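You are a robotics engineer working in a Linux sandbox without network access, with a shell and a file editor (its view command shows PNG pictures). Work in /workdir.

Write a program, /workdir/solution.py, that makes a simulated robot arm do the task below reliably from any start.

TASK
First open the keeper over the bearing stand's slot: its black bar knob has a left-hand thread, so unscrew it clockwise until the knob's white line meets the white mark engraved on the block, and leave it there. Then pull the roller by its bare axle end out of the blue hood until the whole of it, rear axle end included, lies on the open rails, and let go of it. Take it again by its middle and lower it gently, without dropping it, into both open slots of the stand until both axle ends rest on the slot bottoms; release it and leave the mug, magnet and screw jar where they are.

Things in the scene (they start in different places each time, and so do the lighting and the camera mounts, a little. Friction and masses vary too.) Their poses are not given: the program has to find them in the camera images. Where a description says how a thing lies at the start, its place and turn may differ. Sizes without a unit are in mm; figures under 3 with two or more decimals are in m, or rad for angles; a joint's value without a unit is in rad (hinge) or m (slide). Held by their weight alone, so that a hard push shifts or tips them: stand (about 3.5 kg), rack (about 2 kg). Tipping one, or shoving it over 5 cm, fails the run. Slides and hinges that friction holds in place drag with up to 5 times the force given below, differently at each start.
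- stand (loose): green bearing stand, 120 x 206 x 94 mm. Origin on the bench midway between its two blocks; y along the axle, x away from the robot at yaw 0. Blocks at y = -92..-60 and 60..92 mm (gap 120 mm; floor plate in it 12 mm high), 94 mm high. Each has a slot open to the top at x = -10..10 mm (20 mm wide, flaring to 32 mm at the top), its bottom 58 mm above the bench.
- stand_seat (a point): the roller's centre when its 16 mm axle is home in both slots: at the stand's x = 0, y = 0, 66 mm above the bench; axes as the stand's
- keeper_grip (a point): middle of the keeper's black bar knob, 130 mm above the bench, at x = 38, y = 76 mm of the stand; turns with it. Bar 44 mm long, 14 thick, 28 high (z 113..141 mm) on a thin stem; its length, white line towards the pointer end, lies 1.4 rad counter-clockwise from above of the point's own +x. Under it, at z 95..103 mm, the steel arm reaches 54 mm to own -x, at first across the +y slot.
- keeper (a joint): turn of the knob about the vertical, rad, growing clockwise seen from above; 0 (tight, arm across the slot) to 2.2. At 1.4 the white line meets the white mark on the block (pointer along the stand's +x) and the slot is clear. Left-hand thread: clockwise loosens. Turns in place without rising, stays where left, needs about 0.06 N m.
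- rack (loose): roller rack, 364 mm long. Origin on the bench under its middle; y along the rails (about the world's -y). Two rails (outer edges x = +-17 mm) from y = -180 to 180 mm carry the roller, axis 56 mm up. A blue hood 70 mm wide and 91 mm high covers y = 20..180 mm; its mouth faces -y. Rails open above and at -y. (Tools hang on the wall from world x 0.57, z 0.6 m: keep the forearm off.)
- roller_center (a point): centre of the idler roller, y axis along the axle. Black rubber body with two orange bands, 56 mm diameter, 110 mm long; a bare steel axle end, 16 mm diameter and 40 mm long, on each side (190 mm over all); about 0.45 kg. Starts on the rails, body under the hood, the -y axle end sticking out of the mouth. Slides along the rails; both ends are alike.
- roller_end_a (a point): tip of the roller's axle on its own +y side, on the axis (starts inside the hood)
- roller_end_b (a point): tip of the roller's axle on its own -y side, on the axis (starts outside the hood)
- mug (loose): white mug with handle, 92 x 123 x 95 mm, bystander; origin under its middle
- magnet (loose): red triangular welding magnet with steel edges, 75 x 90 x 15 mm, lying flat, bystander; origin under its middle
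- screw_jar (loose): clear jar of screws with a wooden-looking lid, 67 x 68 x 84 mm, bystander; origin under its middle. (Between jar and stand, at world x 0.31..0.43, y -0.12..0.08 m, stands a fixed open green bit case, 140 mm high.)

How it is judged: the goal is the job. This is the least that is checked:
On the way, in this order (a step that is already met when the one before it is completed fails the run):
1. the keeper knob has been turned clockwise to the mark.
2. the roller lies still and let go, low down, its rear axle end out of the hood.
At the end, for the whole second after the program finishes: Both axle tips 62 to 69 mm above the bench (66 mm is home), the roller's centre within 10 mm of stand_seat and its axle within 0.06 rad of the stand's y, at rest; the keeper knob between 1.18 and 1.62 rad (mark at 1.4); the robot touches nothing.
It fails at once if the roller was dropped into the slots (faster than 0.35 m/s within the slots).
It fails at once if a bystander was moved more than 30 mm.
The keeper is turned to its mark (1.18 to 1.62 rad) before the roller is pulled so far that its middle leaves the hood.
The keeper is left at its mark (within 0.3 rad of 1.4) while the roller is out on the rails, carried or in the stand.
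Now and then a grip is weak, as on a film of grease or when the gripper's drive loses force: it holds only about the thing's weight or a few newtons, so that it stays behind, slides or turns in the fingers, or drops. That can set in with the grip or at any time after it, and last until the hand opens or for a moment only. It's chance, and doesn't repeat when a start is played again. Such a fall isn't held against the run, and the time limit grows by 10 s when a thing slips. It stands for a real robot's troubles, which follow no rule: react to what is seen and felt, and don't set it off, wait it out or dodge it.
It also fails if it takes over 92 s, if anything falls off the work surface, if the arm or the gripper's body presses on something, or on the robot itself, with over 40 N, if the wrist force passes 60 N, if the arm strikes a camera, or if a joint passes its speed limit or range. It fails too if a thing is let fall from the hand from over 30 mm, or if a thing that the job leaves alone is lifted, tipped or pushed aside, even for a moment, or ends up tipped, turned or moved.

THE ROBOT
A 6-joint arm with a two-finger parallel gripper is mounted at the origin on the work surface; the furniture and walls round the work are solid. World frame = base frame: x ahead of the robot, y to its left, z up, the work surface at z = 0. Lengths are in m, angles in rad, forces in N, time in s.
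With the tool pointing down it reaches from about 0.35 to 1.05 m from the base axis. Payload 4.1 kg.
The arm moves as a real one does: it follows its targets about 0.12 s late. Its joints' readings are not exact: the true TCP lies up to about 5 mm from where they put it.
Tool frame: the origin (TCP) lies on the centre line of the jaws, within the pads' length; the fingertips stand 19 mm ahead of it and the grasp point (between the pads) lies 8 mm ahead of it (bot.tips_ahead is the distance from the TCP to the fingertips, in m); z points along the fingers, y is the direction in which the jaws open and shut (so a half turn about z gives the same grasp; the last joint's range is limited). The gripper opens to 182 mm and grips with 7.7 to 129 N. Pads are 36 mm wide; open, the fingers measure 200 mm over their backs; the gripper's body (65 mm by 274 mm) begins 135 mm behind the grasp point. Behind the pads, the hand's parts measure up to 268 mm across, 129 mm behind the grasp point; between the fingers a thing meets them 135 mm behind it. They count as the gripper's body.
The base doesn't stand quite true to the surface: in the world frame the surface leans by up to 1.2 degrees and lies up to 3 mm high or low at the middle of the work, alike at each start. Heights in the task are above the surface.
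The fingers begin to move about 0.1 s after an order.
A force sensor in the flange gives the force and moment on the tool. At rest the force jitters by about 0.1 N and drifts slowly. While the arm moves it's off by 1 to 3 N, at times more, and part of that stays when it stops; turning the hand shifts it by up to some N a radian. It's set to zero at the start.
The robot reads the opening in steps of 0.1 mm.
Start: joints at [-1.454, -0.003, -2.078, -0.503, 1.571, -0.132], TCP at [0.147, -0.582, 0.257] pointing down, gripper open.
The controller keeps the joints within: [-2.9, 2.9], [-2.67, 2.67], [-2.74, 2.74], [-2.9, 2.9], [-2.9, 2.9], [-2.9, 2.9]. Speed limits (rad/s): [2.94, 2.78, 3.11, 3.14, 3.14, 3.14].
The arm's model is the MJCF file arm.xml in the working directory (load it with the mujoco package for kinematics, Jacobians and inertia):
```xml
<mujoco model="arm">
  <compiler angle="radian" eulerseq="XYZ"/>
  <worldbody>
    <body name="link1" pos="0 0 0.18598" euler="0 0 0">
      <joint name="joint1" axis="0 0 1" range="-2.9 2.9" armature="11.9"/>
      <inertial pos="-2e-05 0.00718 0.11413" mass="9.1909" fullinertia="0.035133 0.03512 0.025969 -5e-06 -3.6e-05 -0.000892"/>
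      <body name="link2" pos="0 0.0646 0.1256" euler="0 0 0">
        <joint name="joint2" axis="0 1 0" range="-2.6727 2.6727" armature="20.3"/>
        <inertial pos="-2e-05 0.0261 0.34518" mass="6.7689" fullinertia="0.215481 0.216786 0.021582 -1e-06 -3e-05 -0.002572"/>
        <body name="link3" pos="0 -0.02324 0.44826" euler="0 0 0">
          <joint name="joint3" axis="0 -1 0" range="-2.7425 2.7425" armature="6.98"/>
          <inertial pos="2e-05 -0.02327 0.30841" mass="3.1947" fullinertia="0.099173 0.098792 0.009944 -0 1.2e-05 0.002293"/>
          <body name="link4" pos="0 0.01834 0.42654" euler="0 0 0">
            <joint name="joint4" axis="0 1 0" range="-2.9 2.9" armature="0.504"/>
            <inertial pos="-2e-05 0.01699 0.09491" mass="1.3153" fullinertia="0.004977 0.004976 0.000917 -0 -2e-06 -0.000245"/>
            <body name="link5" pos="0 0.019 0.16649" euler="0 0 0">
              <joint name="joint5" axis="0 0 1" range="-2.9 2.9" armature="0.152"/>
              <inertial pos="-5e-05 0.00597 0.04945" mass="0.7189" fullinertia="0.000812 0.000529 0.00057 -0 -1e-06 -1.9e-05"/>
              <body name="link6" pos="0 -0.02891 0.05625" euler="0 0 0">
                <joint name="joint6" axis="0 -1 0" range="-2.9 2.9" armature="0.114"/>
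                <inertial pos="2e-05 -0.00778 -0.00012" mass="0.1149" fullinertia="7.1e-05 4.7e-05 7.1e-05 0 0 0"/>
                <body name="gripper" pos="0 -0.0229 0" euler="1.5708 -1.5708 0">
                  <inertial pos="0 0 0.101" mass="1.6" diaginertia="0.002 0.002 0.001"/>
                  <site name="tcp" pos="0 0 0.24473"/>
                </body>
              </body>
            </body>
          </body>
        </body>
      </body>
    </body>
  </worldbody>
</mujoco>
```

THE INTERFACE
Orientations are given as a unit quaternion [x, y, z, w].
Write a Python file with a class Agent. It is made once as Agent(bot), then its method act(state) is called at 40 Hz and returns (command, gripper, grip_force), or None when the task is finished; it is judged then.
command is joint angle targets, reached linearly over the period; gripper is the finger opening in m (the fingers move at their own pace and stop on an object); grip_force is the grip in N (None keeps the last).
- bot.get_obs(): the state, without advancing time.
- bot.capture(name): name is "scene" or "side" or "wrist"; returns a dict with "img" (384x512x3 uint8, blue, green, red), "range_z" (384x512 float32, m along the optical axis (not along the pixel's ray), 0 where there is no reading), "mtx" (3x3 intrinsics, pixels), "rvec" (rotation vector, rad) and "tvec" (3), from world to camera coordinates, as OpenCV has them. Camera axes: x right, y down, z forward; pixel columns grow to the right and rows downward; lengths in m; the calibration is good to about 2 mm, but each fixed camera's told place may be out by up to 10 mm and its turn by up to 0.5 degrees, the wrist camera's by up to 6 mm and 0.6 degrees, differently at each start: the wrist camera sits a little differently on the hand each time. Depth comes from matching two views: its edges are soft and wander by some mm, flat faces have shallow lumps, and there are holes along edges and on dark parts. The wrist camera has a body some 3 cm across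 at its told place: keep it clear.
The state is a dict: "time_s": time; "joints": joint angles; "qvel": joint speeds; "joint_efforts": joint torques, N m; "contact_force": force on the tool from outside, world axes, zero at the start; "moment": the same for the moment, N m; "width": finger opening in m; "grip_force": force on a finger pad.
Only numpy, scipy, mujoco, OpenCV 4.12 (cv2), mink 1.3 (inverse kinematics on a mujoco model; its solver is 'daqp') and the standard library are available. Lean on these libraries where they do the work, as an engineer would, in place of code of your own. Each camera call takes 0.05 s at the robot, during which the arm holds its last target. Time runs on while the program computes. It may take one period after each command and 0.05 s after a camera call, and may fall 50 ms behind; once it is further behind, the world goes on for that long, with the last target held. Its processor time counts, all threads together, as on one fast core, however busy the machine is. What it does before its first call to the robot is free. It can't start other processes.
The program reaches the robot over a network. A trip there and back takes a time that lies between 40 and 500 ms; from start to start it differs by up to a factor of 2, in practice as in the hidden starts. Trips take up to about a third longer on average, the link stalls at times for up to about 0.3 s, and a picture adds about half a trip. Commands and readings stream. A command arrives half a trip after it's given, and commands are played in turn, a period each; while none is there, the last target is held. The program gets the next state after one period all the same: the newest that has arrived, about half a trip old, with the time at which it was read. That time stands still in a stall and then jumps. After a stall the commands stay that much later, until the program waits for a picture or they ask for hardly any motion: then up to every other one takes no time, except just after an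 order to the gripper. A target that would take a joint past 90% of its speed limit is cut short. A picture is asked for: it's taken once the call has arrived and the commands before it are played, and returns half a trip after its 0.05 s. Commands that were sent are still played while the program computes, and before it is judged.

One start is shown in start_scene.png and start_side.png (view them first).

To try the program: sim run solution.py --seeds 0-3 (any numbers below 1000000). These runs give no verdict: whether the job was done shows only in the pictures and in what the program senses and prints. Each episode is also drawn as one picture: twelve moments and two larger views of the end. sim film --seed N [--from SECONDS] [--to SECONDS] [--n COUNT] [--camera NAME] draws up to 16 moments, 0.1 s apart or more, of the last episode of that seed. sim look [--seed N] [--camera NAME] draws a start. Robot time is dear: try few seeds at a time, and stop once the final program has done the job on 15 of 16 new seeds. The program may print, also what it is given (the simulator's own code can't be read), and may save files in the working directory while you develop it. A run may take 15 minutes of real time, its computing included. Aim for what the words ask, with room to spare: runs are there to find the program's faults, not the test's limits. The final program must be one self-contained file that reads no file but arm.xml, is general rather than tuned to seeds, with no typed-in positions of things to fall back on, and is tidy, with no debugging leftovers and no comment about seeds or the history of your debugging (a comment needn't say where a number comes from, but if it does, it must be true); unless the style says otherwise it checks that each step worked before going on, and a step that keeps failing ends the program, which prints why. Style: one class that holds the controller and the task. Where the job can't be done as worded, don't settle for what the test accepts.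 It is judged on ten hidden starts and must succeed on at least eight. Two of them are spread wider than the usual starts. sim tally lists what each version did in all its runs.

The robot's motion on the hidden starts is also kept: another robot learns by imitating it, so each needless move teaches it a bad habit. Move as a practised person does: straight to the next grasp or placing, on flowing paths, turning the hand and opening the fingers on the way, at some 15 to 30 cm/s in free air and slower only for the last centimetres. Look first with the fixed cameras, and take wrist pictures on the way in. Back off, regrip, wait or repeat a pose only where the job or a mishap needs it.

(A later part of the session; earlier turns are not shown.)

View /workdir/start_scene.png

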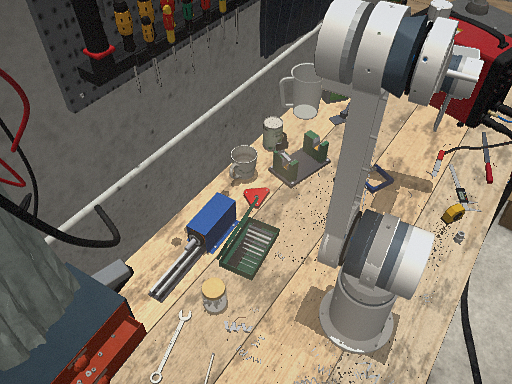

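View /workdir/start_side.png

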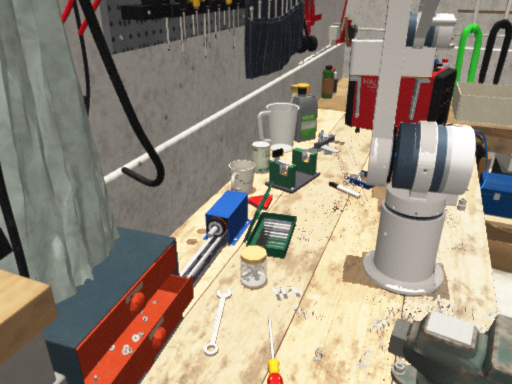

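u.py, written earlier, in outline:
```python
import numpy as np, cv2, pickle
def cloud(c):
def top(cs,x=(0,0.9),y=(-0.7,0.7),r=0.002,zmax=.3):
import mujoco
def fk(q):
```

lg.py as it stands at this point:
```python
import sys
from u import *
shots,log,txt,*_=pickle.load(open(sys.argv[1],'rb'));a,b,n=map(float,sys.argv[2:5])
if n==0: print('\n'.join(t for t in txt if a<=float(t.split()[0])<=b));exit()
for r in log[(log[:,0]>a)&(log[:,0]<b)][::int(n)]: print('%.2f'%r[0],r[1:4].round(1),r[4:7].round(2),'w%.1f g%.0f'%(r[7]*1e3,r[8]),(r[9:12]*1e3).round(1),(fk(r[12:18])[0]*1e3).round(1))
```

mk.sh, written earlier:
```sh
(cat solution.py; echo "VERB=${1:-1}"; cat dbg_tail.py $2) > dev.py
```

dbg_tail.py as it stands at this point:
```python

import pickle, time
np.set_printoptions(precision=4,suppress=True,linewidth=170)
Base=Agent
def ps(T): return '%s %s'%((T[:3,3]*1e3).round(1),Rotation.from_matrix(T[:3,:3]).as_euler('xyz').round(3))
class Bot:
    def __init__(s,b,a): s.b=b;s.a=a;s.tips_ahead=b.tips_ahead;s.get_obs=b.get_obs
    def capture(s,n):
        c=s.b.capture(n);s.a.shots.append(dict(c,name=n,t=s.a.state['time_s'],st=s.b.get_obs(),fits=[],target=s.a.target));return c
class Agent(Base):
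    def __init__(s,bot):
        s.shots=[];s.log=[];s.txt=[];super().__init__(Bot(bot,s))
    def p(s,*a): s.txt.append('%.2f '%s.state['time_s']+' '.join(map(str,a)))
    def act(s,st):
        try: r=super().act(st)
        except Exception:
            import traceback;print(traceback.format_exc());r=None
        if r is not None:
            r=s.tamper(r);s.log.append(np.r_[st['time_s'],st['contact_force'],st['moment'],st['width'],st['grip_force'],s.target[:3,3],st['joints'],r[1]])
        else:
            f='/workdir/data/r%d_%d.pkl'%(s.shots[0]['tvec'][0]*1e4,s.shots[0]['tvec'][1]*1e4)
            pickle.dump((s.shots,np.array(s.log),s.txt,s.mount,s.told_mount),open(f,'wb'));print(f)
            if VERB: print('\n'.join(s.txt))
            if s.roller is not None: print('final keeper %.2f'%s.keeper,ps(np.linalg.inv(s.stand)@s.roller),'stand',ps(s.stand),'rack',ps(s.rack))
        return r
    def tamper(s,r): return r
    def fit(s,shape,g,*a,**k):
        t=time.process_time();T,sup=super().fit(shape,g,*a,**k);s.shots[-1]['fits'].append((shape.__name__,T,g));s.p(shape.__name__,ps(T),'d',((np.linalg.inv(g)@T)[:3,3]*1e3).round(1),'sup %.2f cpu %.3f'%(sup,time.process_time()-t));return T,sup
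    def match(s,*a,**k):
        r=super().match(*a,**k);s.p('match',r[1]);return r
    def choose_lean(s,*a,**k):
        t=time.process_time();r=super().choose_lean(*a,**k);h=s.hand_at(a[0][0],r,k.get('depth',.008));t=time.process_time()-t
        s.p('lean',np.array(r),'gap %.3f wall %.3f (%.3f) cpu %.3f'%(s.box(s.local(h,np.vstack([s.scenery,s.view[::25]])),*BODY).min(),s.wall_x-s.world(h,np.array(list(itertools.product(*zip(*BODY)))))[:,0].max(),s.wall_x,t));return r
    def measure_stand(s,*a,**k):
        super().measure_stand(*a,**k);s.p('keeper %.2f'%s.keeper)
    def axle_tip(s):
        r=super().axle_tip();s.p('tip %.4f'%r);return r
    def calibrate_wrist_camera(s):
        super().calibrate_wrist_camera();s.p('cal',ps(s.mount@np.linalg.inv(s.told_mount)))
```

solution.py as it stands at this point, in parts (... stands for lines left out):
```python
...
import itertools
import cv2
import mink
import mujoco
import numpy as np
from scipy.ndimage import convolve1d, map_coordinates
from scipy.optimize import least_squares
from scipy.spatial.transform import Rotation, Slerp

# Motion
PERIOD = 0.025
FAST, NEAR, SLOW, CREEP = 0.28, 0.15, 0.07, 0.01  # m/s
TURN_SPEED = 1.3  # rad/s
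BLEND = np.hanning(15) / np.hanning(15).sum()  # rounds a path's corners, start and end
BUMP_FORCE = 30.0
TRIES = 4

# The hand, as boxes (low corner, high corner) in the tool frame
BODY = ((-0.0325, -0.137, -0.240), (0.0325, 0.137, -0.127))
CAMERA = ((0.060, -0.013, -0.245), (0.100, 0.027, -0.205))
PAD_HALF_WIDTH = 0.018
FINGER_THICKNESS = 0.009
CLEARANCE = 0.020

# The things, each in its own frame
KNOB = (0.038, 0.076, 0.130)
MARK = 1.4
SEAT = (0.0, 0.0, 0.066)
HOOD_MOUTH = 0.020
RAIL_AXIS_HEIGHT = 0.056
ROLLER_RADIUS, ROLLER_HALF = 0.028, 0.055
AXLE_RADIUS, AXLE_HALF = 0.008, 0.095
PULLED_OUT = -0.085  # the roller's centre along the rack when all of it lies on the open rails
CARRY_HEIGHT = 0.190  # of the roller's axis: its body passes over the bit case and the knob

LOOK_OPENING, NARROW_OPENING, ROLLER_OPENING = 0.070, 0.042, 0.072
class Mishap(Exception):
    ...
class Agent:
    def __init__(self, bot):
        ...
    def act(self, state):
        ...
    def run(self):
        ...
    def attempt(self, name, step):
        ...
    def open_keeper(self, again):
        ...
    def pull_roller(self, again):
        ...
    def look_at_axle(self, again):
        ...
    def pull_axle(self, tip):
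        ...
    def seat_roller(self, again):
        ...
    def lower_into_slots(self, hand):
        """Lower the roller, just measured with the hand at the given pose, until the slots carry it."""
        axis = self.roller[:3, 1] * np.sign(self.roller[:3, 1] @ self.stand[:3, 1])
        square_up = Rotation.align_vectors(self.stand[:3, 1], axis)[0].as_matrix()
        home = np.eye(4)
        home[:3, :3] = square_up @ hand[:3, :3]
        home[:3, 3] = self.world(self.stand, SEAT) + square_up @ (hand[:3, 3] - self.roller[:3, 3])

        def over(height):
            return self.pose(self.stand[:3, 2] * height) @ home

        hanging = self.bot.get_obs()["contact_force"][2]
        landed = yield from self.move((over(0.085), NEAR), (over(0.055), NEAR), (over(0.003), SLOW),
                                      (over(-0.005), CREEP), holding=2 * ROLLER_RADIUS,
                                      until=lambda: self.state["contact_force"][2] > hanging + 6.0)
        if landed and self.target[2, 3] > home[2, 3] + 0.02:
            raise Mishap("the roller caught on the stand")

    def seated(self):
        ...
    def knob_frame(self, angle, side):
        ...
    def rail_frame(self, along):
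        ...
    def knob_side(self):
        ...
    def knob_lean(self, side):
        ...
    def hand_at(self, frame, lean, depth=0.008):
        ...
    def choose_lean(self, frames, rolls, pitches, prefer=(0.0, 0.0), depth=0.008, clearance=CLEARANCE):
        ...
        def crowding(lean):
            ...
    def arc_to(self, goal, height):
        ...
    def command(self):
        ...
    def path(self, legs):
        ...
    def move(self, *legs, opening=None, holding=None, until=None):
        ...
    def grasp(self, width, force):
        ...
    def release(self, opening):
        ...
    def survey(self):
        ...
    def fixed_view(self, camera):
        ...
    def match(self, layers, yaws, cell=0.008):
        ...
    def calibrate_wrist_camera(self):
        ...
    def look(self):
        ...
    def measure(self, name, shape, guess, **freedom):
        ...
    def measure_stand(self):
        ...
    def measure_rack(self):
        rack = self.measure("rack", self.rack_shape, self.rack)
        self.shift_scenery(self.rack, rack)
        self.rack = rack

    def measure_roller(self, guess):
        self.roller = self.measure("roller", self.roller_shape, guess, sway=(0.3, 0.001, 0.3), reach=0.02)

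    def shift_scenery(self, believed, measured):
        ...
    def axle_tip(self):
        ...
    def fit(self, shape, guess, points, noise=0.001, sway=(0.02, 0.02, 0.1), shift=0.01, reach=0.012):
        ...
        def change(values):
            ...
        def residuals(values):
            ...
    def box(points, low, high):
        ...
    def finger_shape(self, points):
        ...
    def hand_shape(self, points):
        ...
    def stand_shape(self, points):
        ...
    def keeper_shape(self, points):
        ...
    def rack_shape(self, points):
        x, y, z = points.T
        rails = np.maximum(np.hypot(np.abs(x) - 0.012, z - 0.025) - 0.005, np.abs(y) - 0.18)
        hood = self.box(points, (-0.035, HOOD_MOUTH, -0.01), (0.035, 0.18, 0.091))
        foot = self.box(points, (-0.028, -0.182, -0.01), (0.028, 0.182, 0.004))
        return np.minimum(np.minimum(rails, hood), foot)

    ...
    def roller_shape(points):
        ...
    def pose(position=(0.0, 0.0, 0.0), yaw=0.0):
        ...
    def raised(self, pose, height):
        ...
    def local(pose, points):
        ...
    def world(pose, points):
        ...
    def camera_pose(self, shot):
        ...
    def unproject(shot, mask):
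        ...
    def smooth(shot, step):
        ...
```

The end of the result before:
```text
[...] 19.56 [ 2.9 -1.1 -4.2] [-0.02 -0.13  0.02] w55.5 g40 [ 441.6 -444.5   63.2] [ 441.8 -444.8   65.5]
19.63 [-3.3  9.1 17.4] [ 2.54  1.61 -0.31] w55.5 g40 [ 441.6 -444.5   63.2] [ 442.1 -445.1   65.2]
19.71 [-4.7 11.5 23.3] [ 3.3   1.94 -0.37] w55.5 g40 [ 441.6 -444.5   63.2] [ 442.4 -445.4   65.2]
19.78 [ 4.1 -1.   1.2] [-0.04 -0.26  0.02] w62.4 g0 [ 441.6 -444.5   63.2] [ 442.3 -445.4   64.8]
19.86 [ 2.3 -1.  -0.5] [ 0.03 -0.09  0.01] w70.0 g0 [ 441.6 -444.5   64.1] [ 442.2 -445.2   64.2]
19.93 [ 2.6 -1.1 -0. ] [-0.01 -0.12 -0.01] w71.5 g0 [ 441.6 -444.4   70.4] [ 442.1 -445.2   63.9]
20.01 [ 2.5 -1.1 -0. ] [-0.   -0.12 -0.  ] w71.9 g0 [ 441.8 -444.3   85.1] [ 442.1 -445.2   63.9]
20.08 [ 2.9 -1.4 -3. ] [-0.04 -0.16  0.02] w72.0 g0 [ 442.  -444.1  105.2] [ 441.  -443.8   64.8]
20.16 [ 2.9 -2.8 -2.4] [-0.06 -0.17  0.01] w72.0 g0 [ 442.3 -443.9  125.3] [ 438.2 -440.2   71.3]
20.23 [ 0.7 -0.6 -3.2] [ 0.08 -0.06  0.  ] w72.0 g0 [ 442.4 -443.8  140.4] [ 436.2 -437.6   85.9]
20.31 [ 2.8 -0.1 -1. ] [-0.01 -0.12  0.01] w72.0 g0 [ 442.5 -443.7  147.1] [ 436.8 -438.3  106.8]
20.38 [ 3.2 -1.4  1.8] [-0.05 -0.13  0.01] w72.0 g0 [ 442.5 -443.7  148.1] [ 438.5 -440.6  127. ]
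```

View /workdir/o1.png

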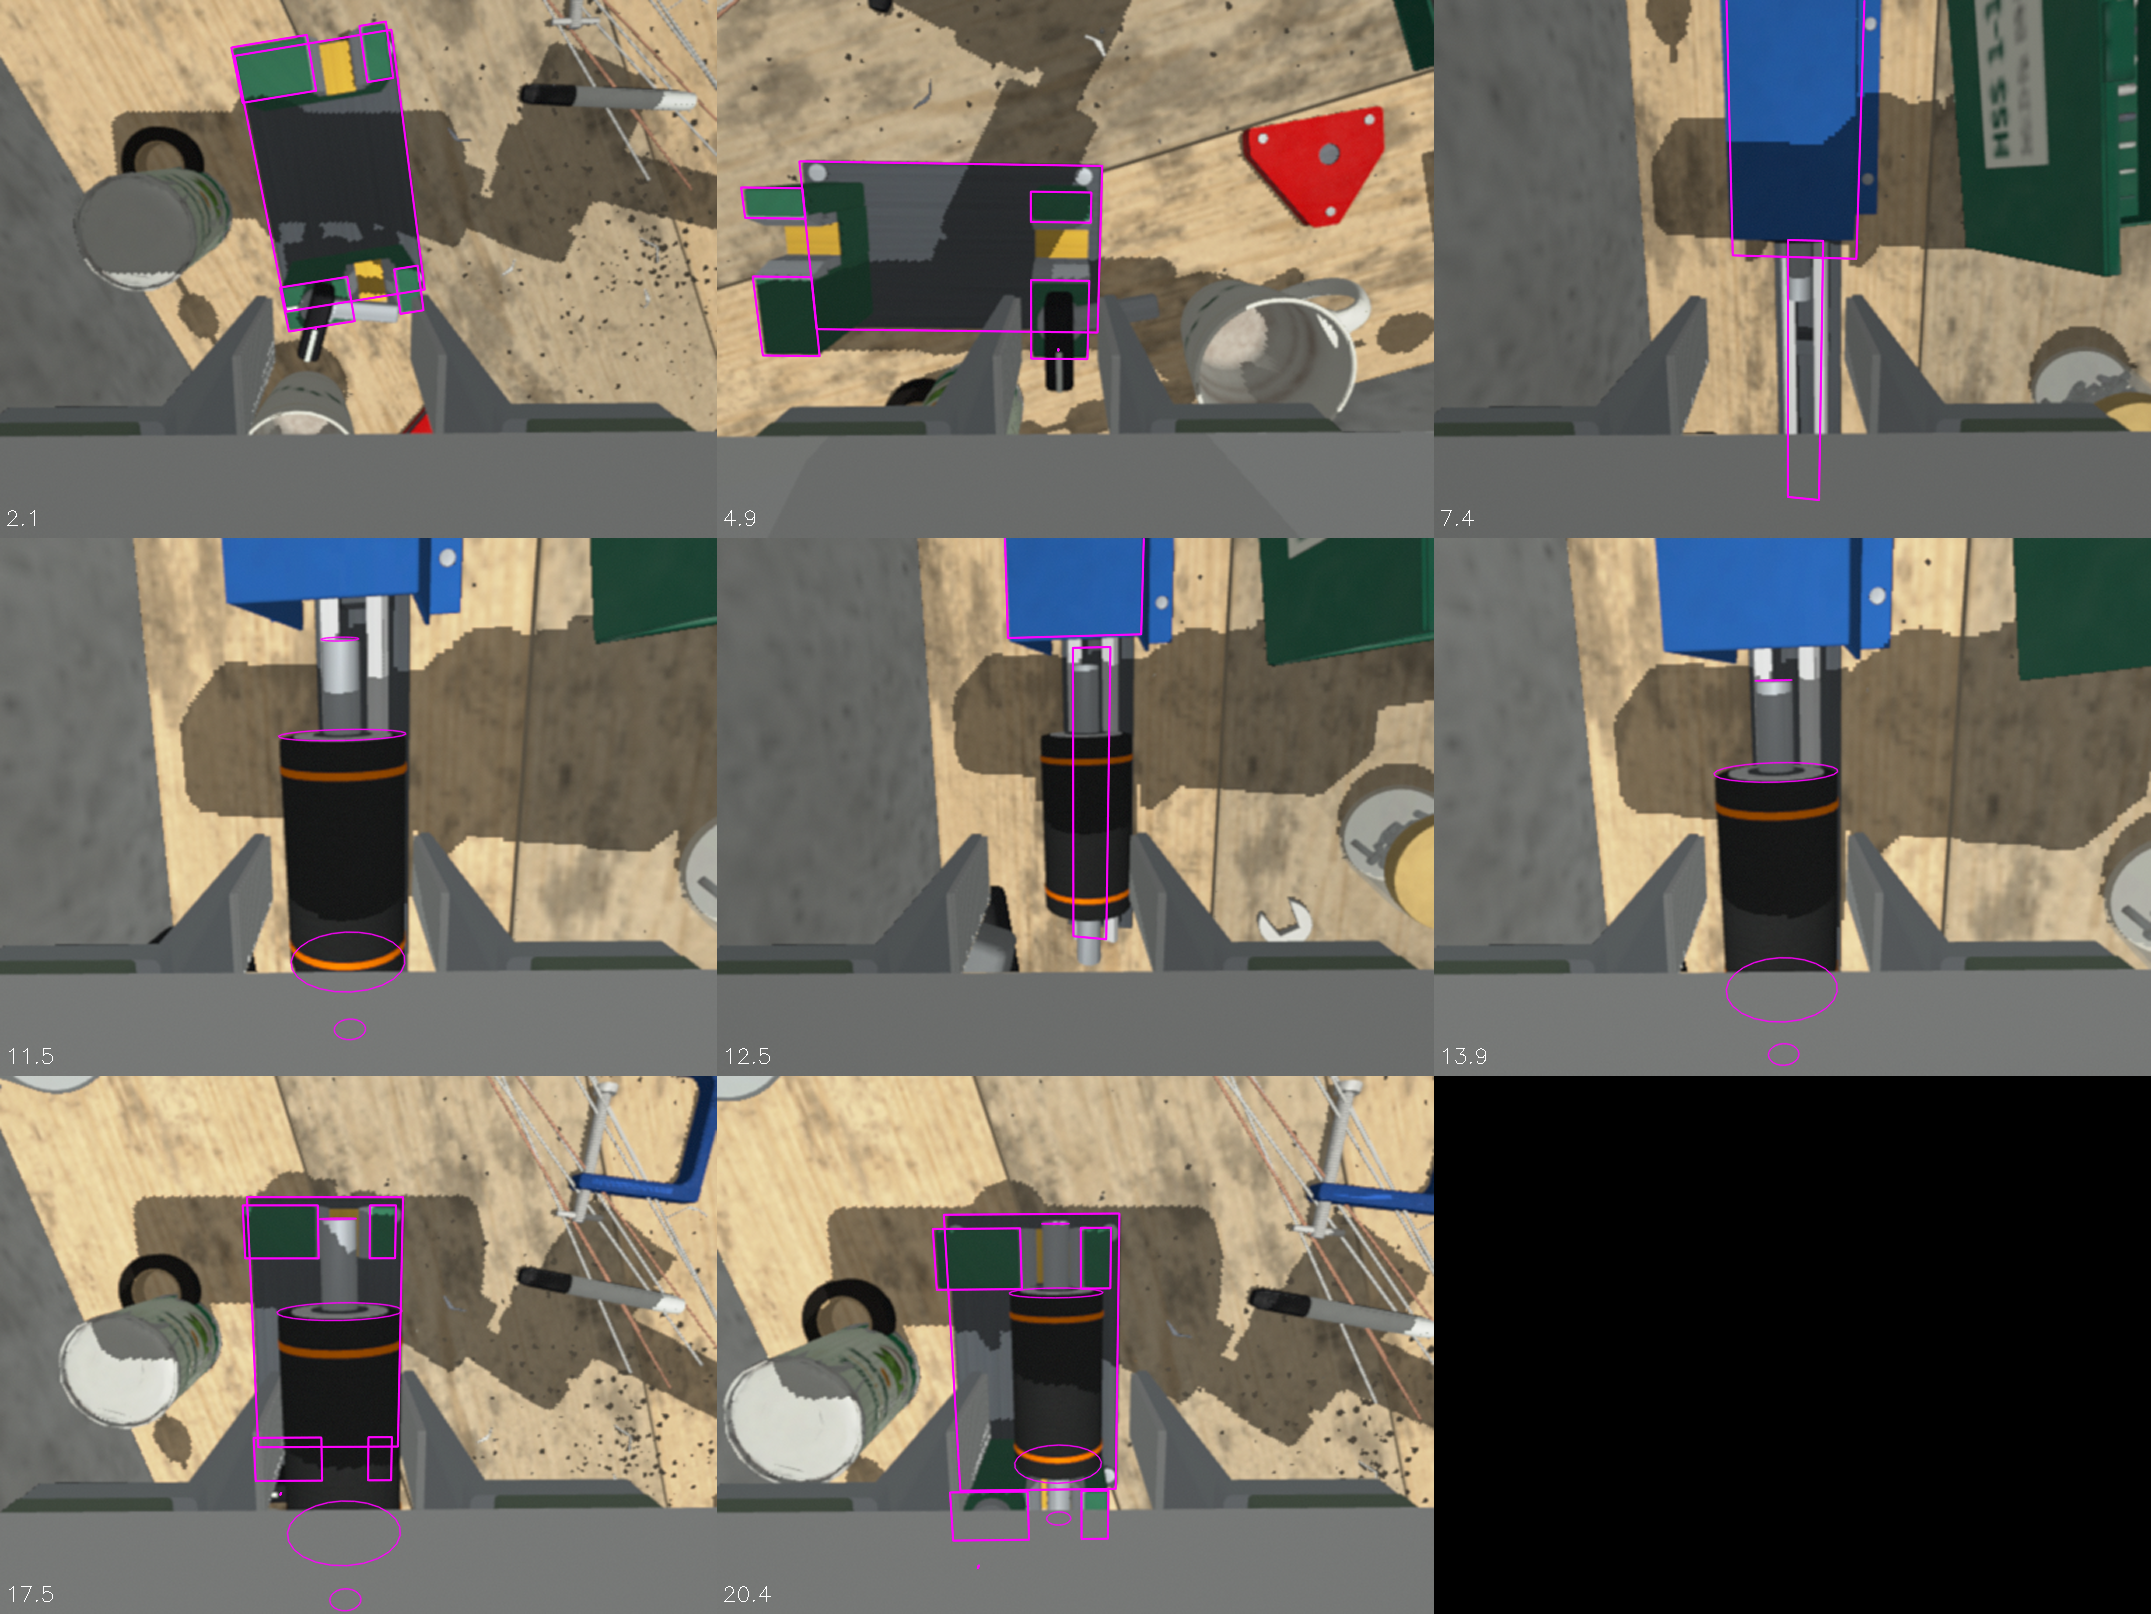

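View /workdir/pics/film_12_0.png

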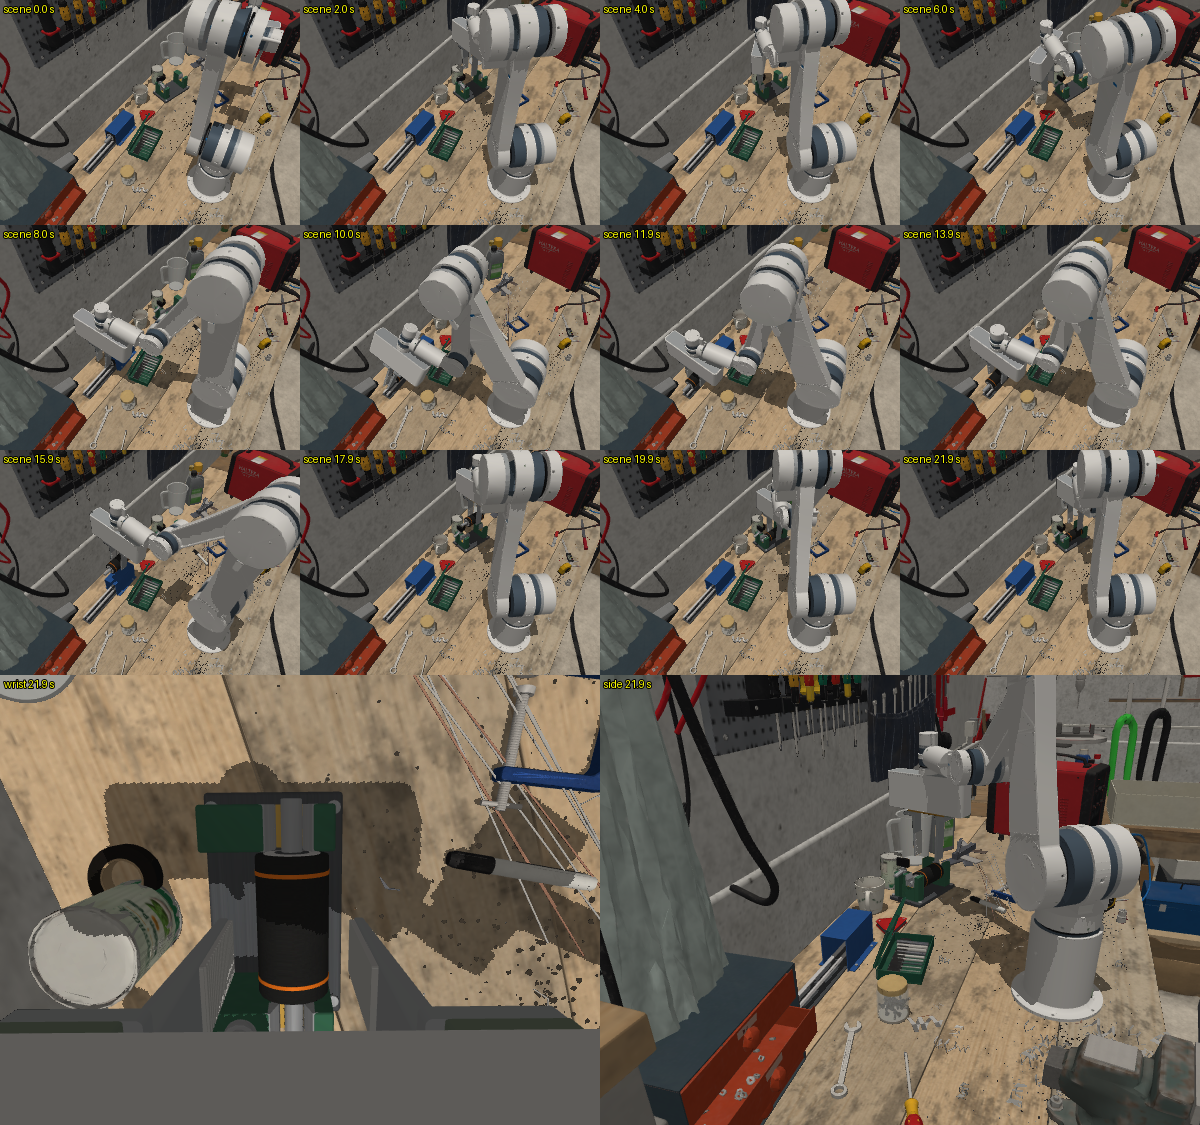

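```bash
cd /workdir; python - <<'E'
s=open('solution.py').read()
s=s.replace('''        rack = self.measure("rack", self.rack_shape, self.rack)
''','''        rack = self.measure("rack", self.rack_shape, self.rack)
        x, y, z = self.local(rack, self.view).T
        roof = np.sort(y[(np.abs(x) < 0.03) & (np.abs(z - HOOD_HEIGHT) < 0.003) & (np.abs(y - 0.1) < 0.12)])
        if len(roof) < 200:
            raise Mishap("the wrist camera does not show the hood's mouth")
        rack = rack @ self.pose((0.0, roof[10] - HOOD_MOUTH, 0.0))
''').replace("HOOD_MOUTH = 0.020","HOOD_MOUTH, HOOD_HEIGHT = 0.020, 0.091").replace("0.18, 0.091))","0.18, HOOD_HEIGHT))")
s=s.replace("0.07, 0.01  #","0.07, 0.004  #").replace("over(0.003), SLOW","over(0.001), SLOW").replace("over(-0.005)","over(-0.003)").replace("        hanging = self.bot.get_obs()","        self.grip = 15.0\n        hanging = self.state")
open('solution.py','w').write(s)
E
sed -i "s/st\['joints'\],r\[1\]\]/st['joints'],r[1],r[0]]/" dbg_tail.py; sh mk.sh; sim run dev.py --seeds 4-5
```

```text
seed 4: stopped at 13.59 s: the force at the wrist passed 60 N (13.59 s, 0.24 s of it while the program computed)
  peaks (forces smoothed over 0.04 s; joint_speed as a share of its limit): {'wrist_N': 63.7, 'joint_speed': 0.41}
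  printed:
    Try 1 to pull the roller out: the rear axle end is not clear of the hood.
seed 5: ran (19.8 s, 0.36 s of it while the program computed)
  peaks (forces smoothed over 0.04 s; joint_speed as a share of its limit): {'wrist_N': 28.05, 'joint_speed': 0.41}
  printed:
    Done: the roller is seated and the keeper is at its mark.
    /workdir/data/r3039_3528.pkl
    0.00 match 0.6535891
    0.00 match 0.97784173
    0.00 stand_shape [ 388.  -325.7   -0.8] [-0.003 -0.005  0.2  ] d [-0.5 -1.7 -0.8] sup 0.98 cpu 0.008
    0.00 rack_shape [513.3 148.1  -0.8] [-0.002 -0.001 -3.028] d [ 2.1 -3.8 -0.8] sup 0.98 cpu 0.008
    0.00 hand_shape [ 3.4  1.9 -0. ] [-0.003 -0.001  0.006] d [ 3.4  1.9 -0. ] sup 1.00 cpu 0.008
    0.00 cal [-3.5 -1.9 -0.7] [ 0.003  0.001 -0.006]
    0.00 lean [-0.  0.] gap 0.121 wall 0.118 (0.665) cpu 0.000
    2.46 stand_shape [ 377.5 -329.6    0.3] [-0.005  0.006  0.169] d [-11.   -1.8   1.1] sup 0.98 cpu 0.008
    2.46 keeper 0.08
    2.46 lean [-0.  0.] gap 0.120 wall 0.111 (0.654) cpu 0.000
    5.35 stand_shape [ 375.3 -329.3    0.3] [-0.004  0.011  0.177] d [-2.1  0.6  0. ] sup 0.98 cpu 0.012
    5.35 keeper 1.38
    5.35 lean [0.1 0. ] gap 0.031 wall 0.029 (0.652) cpu 0.000
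    7.64 rack_shape [508.9 144.3  -2. ] [ 0.002 -0.011 -3.052] d [-8.2  1.1 -2.3] sup 0.97 cpu 0.012
    7.64 tip -0.0235
    7.64 lean [ 0.05 -0.05] gap 0.021 wall 0.020 (0.661) cpu 0.004
    7.64 lean [0.15 0.65] gap 0.018 wall 0.034 (0.661) cpu 0.044
    10.62 lean [0.25 0.3 ] gap 0.036 wall 0.046 (0.661) cpu 0.026
    11.66 roller_shape [501.3 224.3  53. ] [ 0.003 -0.011 -3.036] d [ 1.   3.5 -0.8] sup 0.97 cpu 0.008
    11.96 lean [0.     0.2967] gap 0.078 wall 0.130 (0.661) cpu 0.000
    15.05 roller_shape [ 379.2 -321.1  190.3] [ 0.004 -0.258 -2.952] d [-1.  -2.4  1.5] sup 1.00 cpu 0.008
    15.05 stand_shape [ 375.6 -330.1   -0.1] [-0.006  0.012  0.183] d [ 0.1 -0.8 -0.3] sup 0.99 cpu 0.004
    15.05 keeper 1.38
    18.48 stand_shape [ 376.8 -329.6   -0.3] [-0.006  0.011  0.174] d [ 1.2  0.3 -0.2] sup 0.89 cpu 0.008
    18.48 keeper 1.38
    18.48 roller_shape [ 376.4 -330.8   65.3] [-0.009  0.011  0.179] d [-1.3 -1.5 -0.5] sup 0.69 cpu 0.008
    final keeper 1.38 [-1.3 -1.5 65.5] [-0.003  0.     0.005] stand [ 376.8 -329.6   -0.3] [-0.006  0.011  0.174] rack [510.4 142.7  -2.5] [ 0.002 -0.011 -3.052]
seed 4 drawn, picture: /workdir/pics/film_14_4.png
seed 5 drawn, picture: /workdir/pics/film_14_5.png
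2 run
```

```bash
cd /workdir; sim film --seed 4 --from 7.5 --to 13.6 --n 16 --camera wrist; cat > idn.py <<'E'
from u import *
import sys
from scipy.optimize import minimize_scalar
shots,log,*_=pickle.load(open(sys.argv[1],'rb'))
t=log[:,0];q=log[:,12:18];c=log[:,19:25]
br=[0]+[np.searchsorted(t,s['t']+.001) for s in shots[2:]]
im=np.full((1200,2000,3),255,np.uint8)
for a,b in zip(br,br[1:]):
    if b-a<10: continue
    k=np.arange(b-a)*.025;tc=k+np.percentile(t[a:b]-k,70)
    print([round(minimize_scalar(lambda d:((np.interp(t[a:b]-d,tc,c[a:b,j])-q[a:b,j])**2).sum(),bounds=(0,.5),method='bounded').x,3) for j in range(6)])
    d=minimize_scalar(lambda d:((np.interp(t[a:b]-d,tc,c[a:b,3])-q[a:b,3])**2).sum(),bounds=(0,.5),method='bounded').x
    for j in range(6):
        r=np.interp(t[a:b]-d,tc,c[a:b,j]);v=np.interp(t[a:b]-d,tc,np.gradient(c[a:b,j])*40)
        for y,col in(((q[a:b,j]-r)*5000,(0,0,255)),(v*100,(255,0,0)),(v*0,0)):
            cv2.polylines(im,[np.c_[t[a:b]*105,100+200*j-y].astype(np.int32)],False,col)
cv2.imwrite('o1.png',im)
E
python idn.py data/r3039_3528.pkl; python lg.py data/r3039_3528.pkl 8.3 12.8 4;python lg.py data/r3039_3528.pkl 16.5 18 4
```

View /workdir/o1.png

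```text
picture: /workdir/pics/part_0_4.png
[np.float64(0.192), np.float64(0.183), np.float64(0.189), np.float64(0.218), np.float64(0.5), np.float64(0.179)]
[np.float64(0.5), np.float64(0.184), np.float64(0.18), np.float64(0.177), np.float64(0.5), np.float64(0.251)]
[np.float64(0.206), np.float64(0.196), np.float64(0.228), np.float64(0.187), np.float64(0.5), np.float64(0.192)]
[np.float64(0.228), np.float64(0.192), np.float64(0.193), np.float64(0.178), np.float64(0.192), np.float64(0.213)]
[np.float64(0.209), np.float64(0.184), np.float64(0.221), np.float64(0.187), np.float64(0.189), np.float64(0.178)]
[np.float64(0.321), np.float64(0.305), np.float64(0.325), np.float64(0.296), np.float64(0.344), np.float64(0.289)]
8.32 [1.3 0.5 0.5] [ 0.15 -0.03 -0.01] w42.0 g0 [506.5 170.7  70.3] [506.6 174.1  97.9]
8.42 [ 0.8  0.3 -1. ] [ 0.09  0.01 -0.01] w42.0 g0 [506.8 170.3  62.7] [509.5 174.2  84.2]
8.52 [ 0.2  0.4 -1. ] [ 0.11  0.   -0.02] w42.0 g0 [506.9 170.2  61.4] [511.8 174.5  72.3]
8.62 [ 0.8  1.1 -0.8] [ 0.11  0.01 -0.02] w42.0 g0 [506.9 170.2  61.4] [511.5 174.   64.9]
8.71 [ 1.2 -0.   0.6] [ 0.12  0.02 -0.02] w42.0 g0 [506.9 170.2  61.4] [509.7 173.2  63. ]
8.82 [0.1 0.1 0.4] [0.11 0.07 0.  ] w24.7 g0 [506.9 170.2  61.4] [508.1 172.6  62.1]
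8.92 [-0.   0.5  2.8] [0.17 0.11 0.02] w15.2 g25 [506.9 170.2  61.4] [507.3 172.3  61.6]
9.02 [0.4 0.3 2.2] [ 0.13 -0.05  0.06] w15.2 g25 [506.7 172.5  61.5] [507.1 172.3  61.5]
9.12 [1.3 0.4 1.5] [ 0.11 -0.21  0.08] w15.2 g25 [505.7 181.9  61.8] [507.  172.3  61.6]
9.22 [ 1.  -1.1 -2. ] [-0.27 -0.2   0.11] w15.2 g25 [504.3 196.3  62.3] [506.7 175.2  62.1]
9.32 [ 0.8 -1.1  0.4] [-0.47  0.04 -0.06] w15.2 g25 [502.8 211.2  62.8] [506.2 186.5  64.1]
9.42 [-0.2 -0.6 -0.3] [-0.63  0.08 -0.07] w15.2 g25 [501.3 226.2  63.2] [505.1 200.2  65.4]
9.52 [ 0.3 -2.8 -0.4] [-0.78  0.11 -0.1 ] w15.2 g25 [499.8 241.1  63.7] [503.5 214.8  65.7]
9.62 [ 0.5 -2.9  1. ] [-0.9   0.1  -0.11] w15.2 g25 [498.3 256.   64.2] [501.9 229.5  65.9]
9.72 [ 1.3 -2.3  0.2] [-1.05  0.16 -0.11] w15.2 g25 [496.9 270.9  64.7] [500.4 244.4  66.3]
9.82 [-1.6 -3.8  1.6] [-1.16  0.3  -0.05] w15.2 g25 [495.4 285.8  65.2] [498.9 259.4  66.7]
9.92 [-1.4 -3.4  3.6] [-1.2   0.43 -0.03] w15.2 g25 [493.9 300.7  65.7] [497.5 274.4  67.3]
10.02 [-1.9 -5.1  5.1] [-1.21  0.49  0.  ] w15.2 g25 [492.7 313.1  66.1] [496.  289.5  67.9]
10.12 [-2.  -4.9  6.5] [-1.    0.61  0.12] w15.2 g25 [492.1 318.2  66.3] [494.4 303.8  68. ]
10.22 [-3.1 -5.7  7.9] [-0.72  0.78  0.24] w15.2 g25 [492.1 318.6  66.3] [492.  314.   66.3]
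10.32 [-1.1 -6.2  8. ] [-0.79  0.24 -0.04] w15.2 g25 [492.1 318.6  66.3] [490.6 317.8  65. ]
10.42 [ 0.9 -3.4  0.4] [-1.2   0.03 -0.14] w22.1 g0 [492.1 318.6  66.3] [490.6 318.6  65.5]
10.52 [-0.3 -2.   0.1] [-1.1   0.1  -0.07] w44.3 g0 [492.1 318.6  66.3] [490.4 319.4  66.1]
10.62 [ 0.4 -2.9 -0. ] [-1.18  0.07 -0.11] w66.4 g0 [492.1 318.6  66.3] [490.8 319.   66.5]
10.72 [ 0.7 -3.1  0.6] [-1.15  0.05 -0.13] w71.3 g0 [492.3 316.4  66. ] [491.4 318.6  66.9]
10.82 [ 0.1 -2.9  0.2] [-1.17  0.07 -0.1 ] w71.9 g0 [493.4 307.   64.7] [491.5 318.2  66.5]
10.92 [ 0.1 -1.9  1.4] [-1.01  0.04 -0.11] w72.0 g0 [494.9 292.8  62.7] [492.8 315.8  65.8]
11.02 [-0.  -2.4  1.2] [-1.07  0.11 -0.09] w72.0 g0 [496.5 278.   60.7] [494.2 304.9  62.3]
11.12 [ 0.9 -2.5  0.8] [-1.02  0.18 -0.06] w72.0 g0 [498.2 263.2  58.7] [495.4 291.1  60.5]
11.22 [ 0.3 -2.6 -0.1] [-0.91  0.18 -0.06] w72.0 g0 [499.8 248.4  56.7] [497.1 276.5  58.9]
11.32 [-0.  -1.   0.2] [-0.82  0.23 -0.07] w72.0 g0 [501.2 235.2  54.8] [499.1 261.3  57. ]
11.41 [-0.3 -1.6  0.9] [-0.76  0.29 -0.06] w72.0 g0 [501.9 228.7  53.9] [500.9 247.2  55.2]
11.52 [-0.3 -1.7  0.2] [-0.73  0.34 -0.06] w72.0 g0 [502.  227.8  53.8] [502.6 233.8  53.6]
11.73 [-0.6 -1.3  0.5] [-0.61  0.35 -0.  ] w72.0 g0 [502.  227.8  53.8] [503.3 225.6  52.6]
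11.82 [-1.  -1.4  0.4] [-0.6   0.38  0.  ] w70.2 g0 [502.  227.8  53.8] [503.3 225.1  52.7]
11.93 [-2.7 -0.9 -6.7] [-1.01  1.06  0.11] w55.3 g40 [502.  227.8  53.8] [503.  225.4  53.1]
12.03 [-0.5 -1.6 -3.6] [-0.98  0.6  -0.04] w55.3 g40 [502.  227.8  55. ] [502.5 226.4  53.4]
12.13 [ 0.  -1.5 -4.5] [-0.98  0.63 -0.04] w55.3 g40 [502.  227.8  62.5] [502.2 227.2  53.8]
12.23 [ 0.3 -1.3 -3.9] [-0.97  0.54 -0.06] w55.3 g40 [502.  227.8  76.3] [502.8 227.7  57.1]
12.33 [-1.7 -0.9 -5.1] [-1.06  0.69 -0.  ] w55.3 g40 [502.  227.8  91.3] [501.6 227.7  64.3]
12.43 [-0.5 -1.6 -4.7] [-1.01  0.61 -0.04] w55.3 g40 [502.  227.8 106.3] [502.1 227.8  78.9]
12.53 [ 0.1 -2.2 -4. ] [-0.94  0.53 -0.04] w55.3 g40 [501.8 226.6 121.9] [502.9 227.9  95.4]
12.63 [ 0.2 -2.2 -4.2] [-0.94  0.55 -0.05] w55.3 g40 [500.  218.8 140.9] [502.1 227.8 110.5]
12.73 [-0.7  1.6 -5.3] [-0.66  0.64  0.06] w55.3 g40 [496.7 204.3 163.1] [498.4 227.3 124.6]
16.52 [ 0.7 -1.5 -3.5] [-0.87 -0.23 -0.06] w55.8 g15 [ 376.  -328.5   65.9] [ 376.4 -328.4   79.1]
16.62 [ 0.6 -1.2 -4. ] [-0.86 -0.24 -0.05] w55.8 g15 [ 376.  -328.5   65.5] [ 376.2 -328.2   72.2]
16.73 [ 0.6 -1.4 -4.4] [-0.88 -0.24 -0.04] w55.8 g15 [ 376.  -328.6   65.1] [ 375.9 -327.7   67. ]
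16.82 [-0.  -1.8 -3.6] [-0.87 -0.21 -0.06] w55.8 g15 [ 376.  -328.6   64.7] [ 375.9 -327.7   65.2]
16.93 [ 1.2 -1.  -3. ] [-0.76 -0.33 -0.08] w55.8 g15 [ 376.  -328.6   64.3] [ 376.3 -328.3   65.4]
17.02 [ 0.  -1.7 -2.9] [-0.89 -0.19 -0.04] w55.8 g15 [ 376.  -328.6   63.9] [ 376.1 -329.1   65.6]
17.12 [ 0.4 -2.  -3.1] [-0.87 -0.2  -0.04] w55.8 g15 [ 376.  -328.6   63.5] [ 376.1 -329.5   65.4]
17.23 [ 0.4 -1.4 -3.5] [-0.87 -0.2  -0.05] w55.8 g15 [ 376.  -328.6   63.1] [ 376.1 -329.5   64.8]
17.32 [-2.4  0.6 12.1] [0.85 0.76 0.17] w55.8 g15 [ 376.  -328.6   62.9] [ 376.1 -329.4   64.3]
17.43 [-5.6  4.3 20.1] [2.47 1.76 0.33] w55.8 g15 [ 376.  -328.6   62.9] [ 376.2 -329.5   64.2]
17.52 [-8.4  6.3 26.9] [3.55 2.59 0.3 ] w55.8 g15 [ 376.  -328.6   62.9] [ 376.2 -329.5   64.1]
17.62 [-0.  -1.1 -0.1] [-0.54 -0.11 -0.04] w64.2 g0 [ 376.  -328.6   62.9] [ 376.  -329.3   63.6]
17.73 [ 0.5 -1.3  0.3] [-0.55 -0.15 -0.05] w71.1 g0 [ 376.2 -329.7   66.9] [ 375.8 -329.    63. ]
17.82 [ 0.4 -1.4  0.4] [-0.56 -0.14 -0.05] w71.9 g0 [ 377.2 -334.7   83.9] [ 375.7 -328.9   62.9]
17.93 [ 0.6 -1.4  0.4] [-0.54 -0.15 -0.05] w72.0 g0 [ 378.8 -342.2  109.8] [ 375.7 -328.9   62.9]
```

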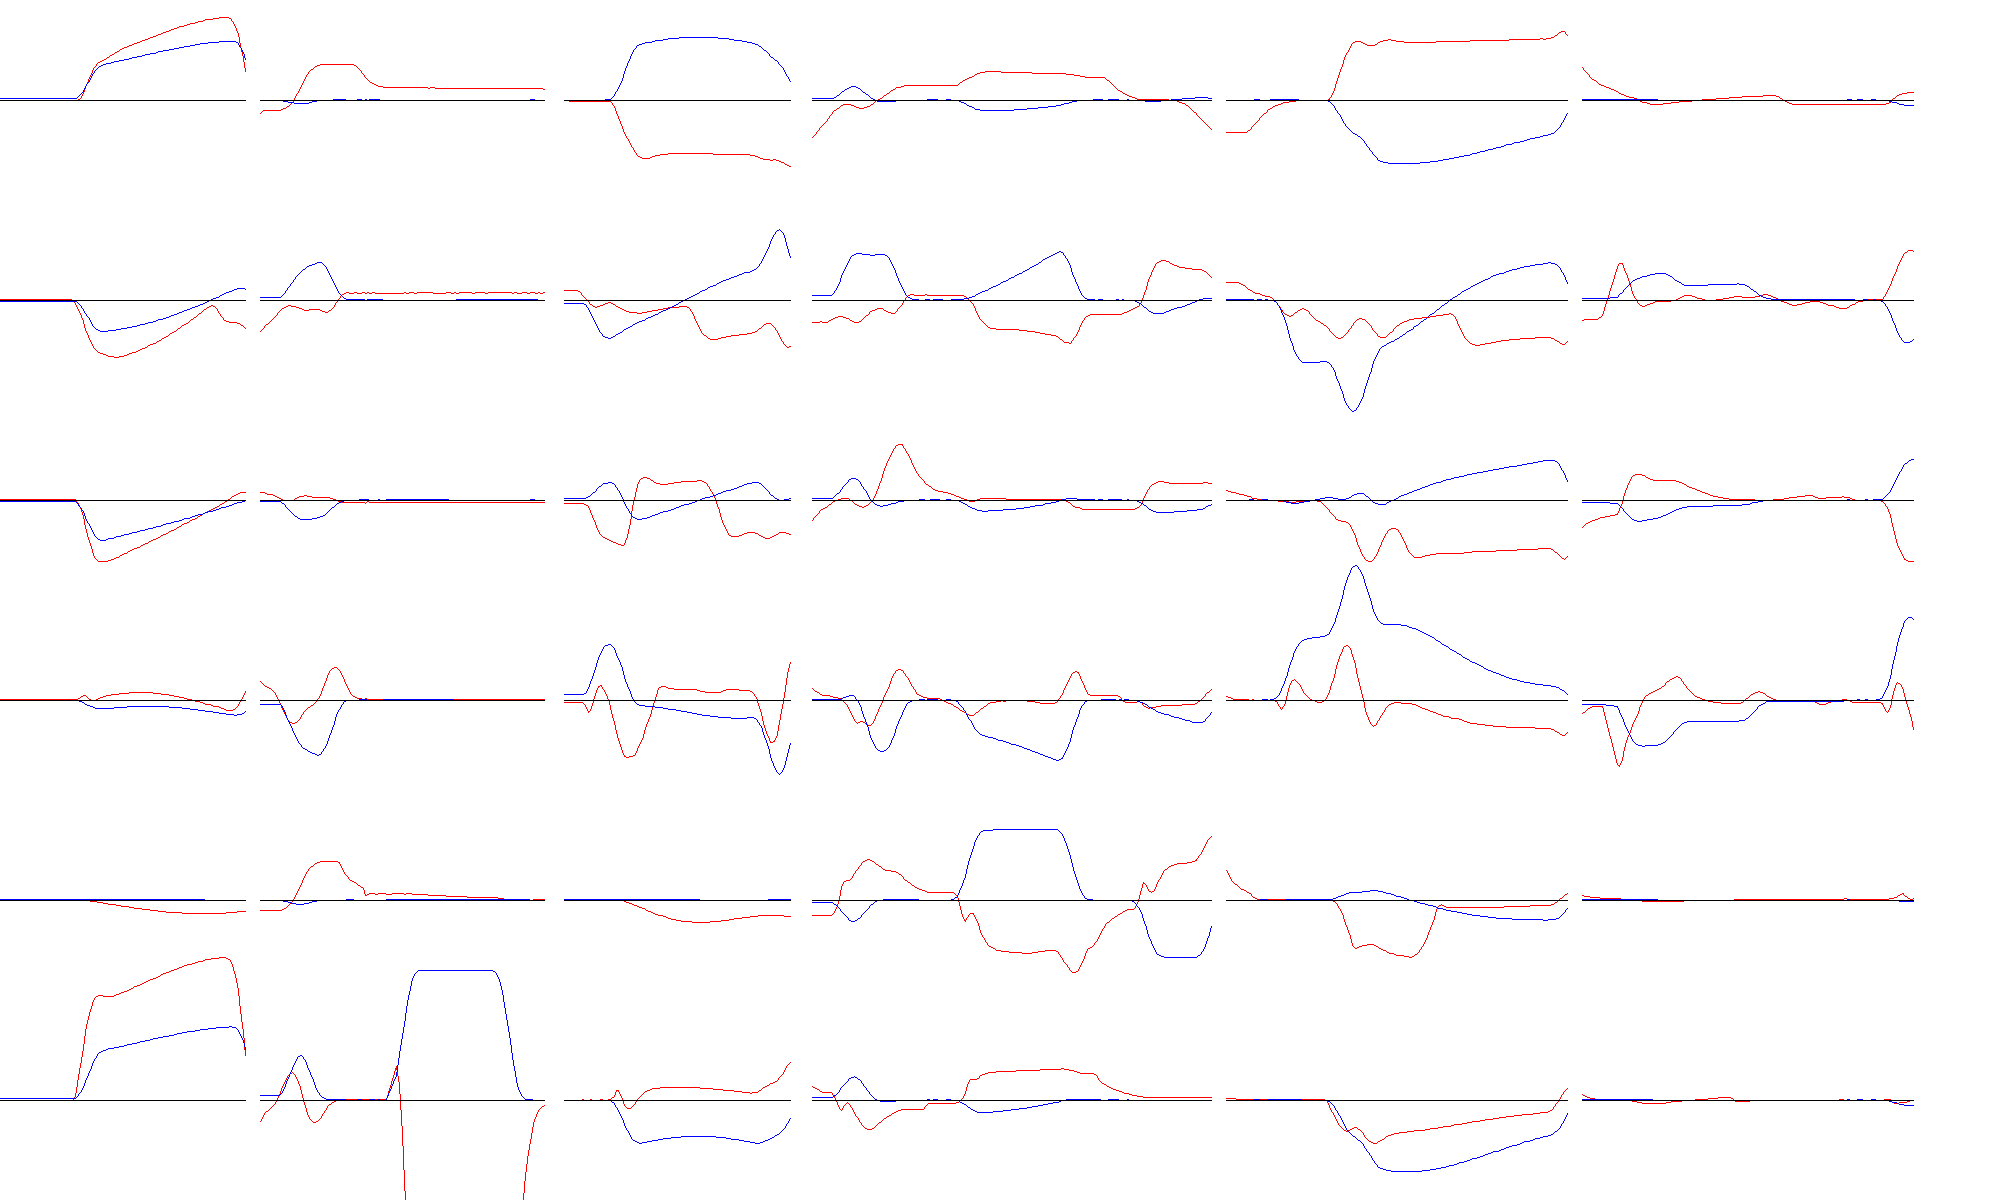

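View /workdir/pics/part_0_4.png

```bash
cd /workdir; sim film --seed 4 --from 11.4 --to 13.6 --n 9 --camera side
```

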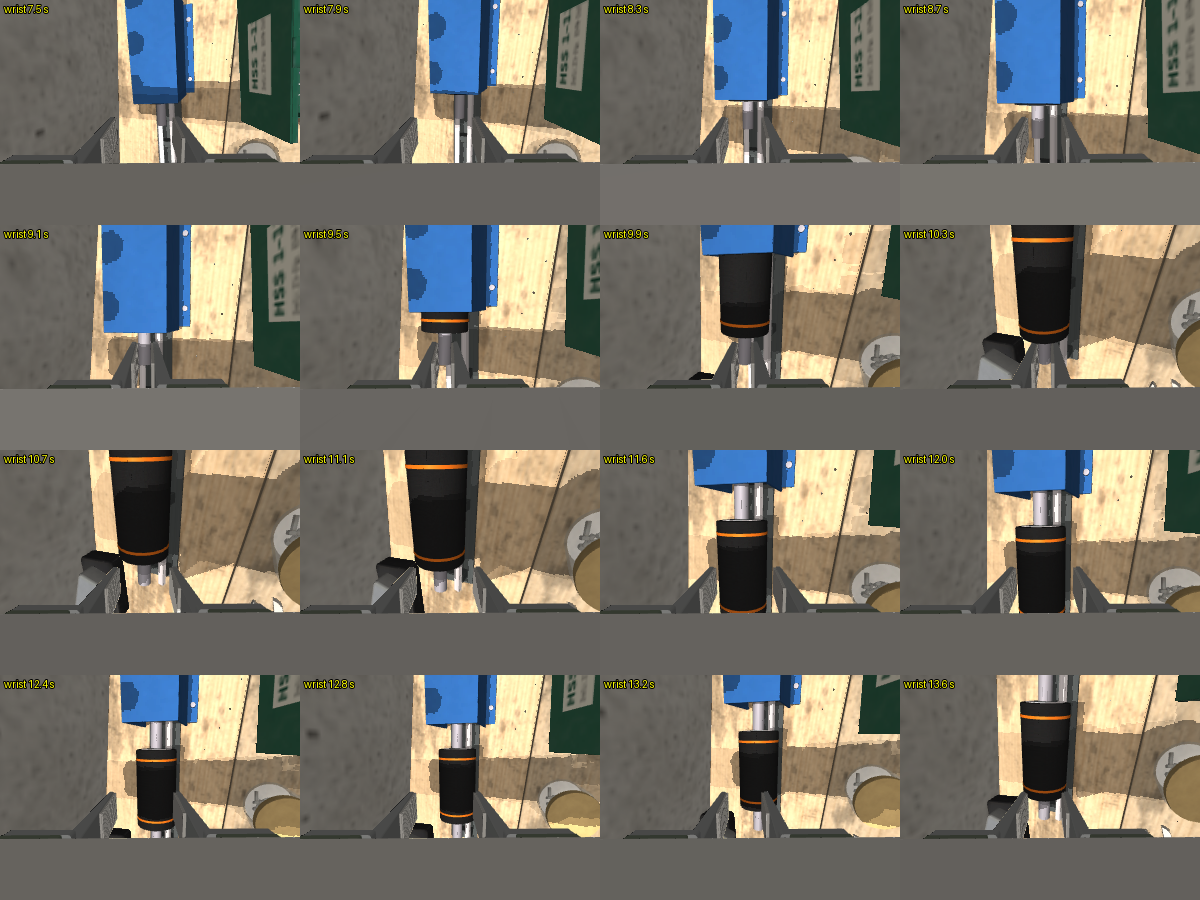

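```text
picture: /workdir/pics/part_1_4.png
```

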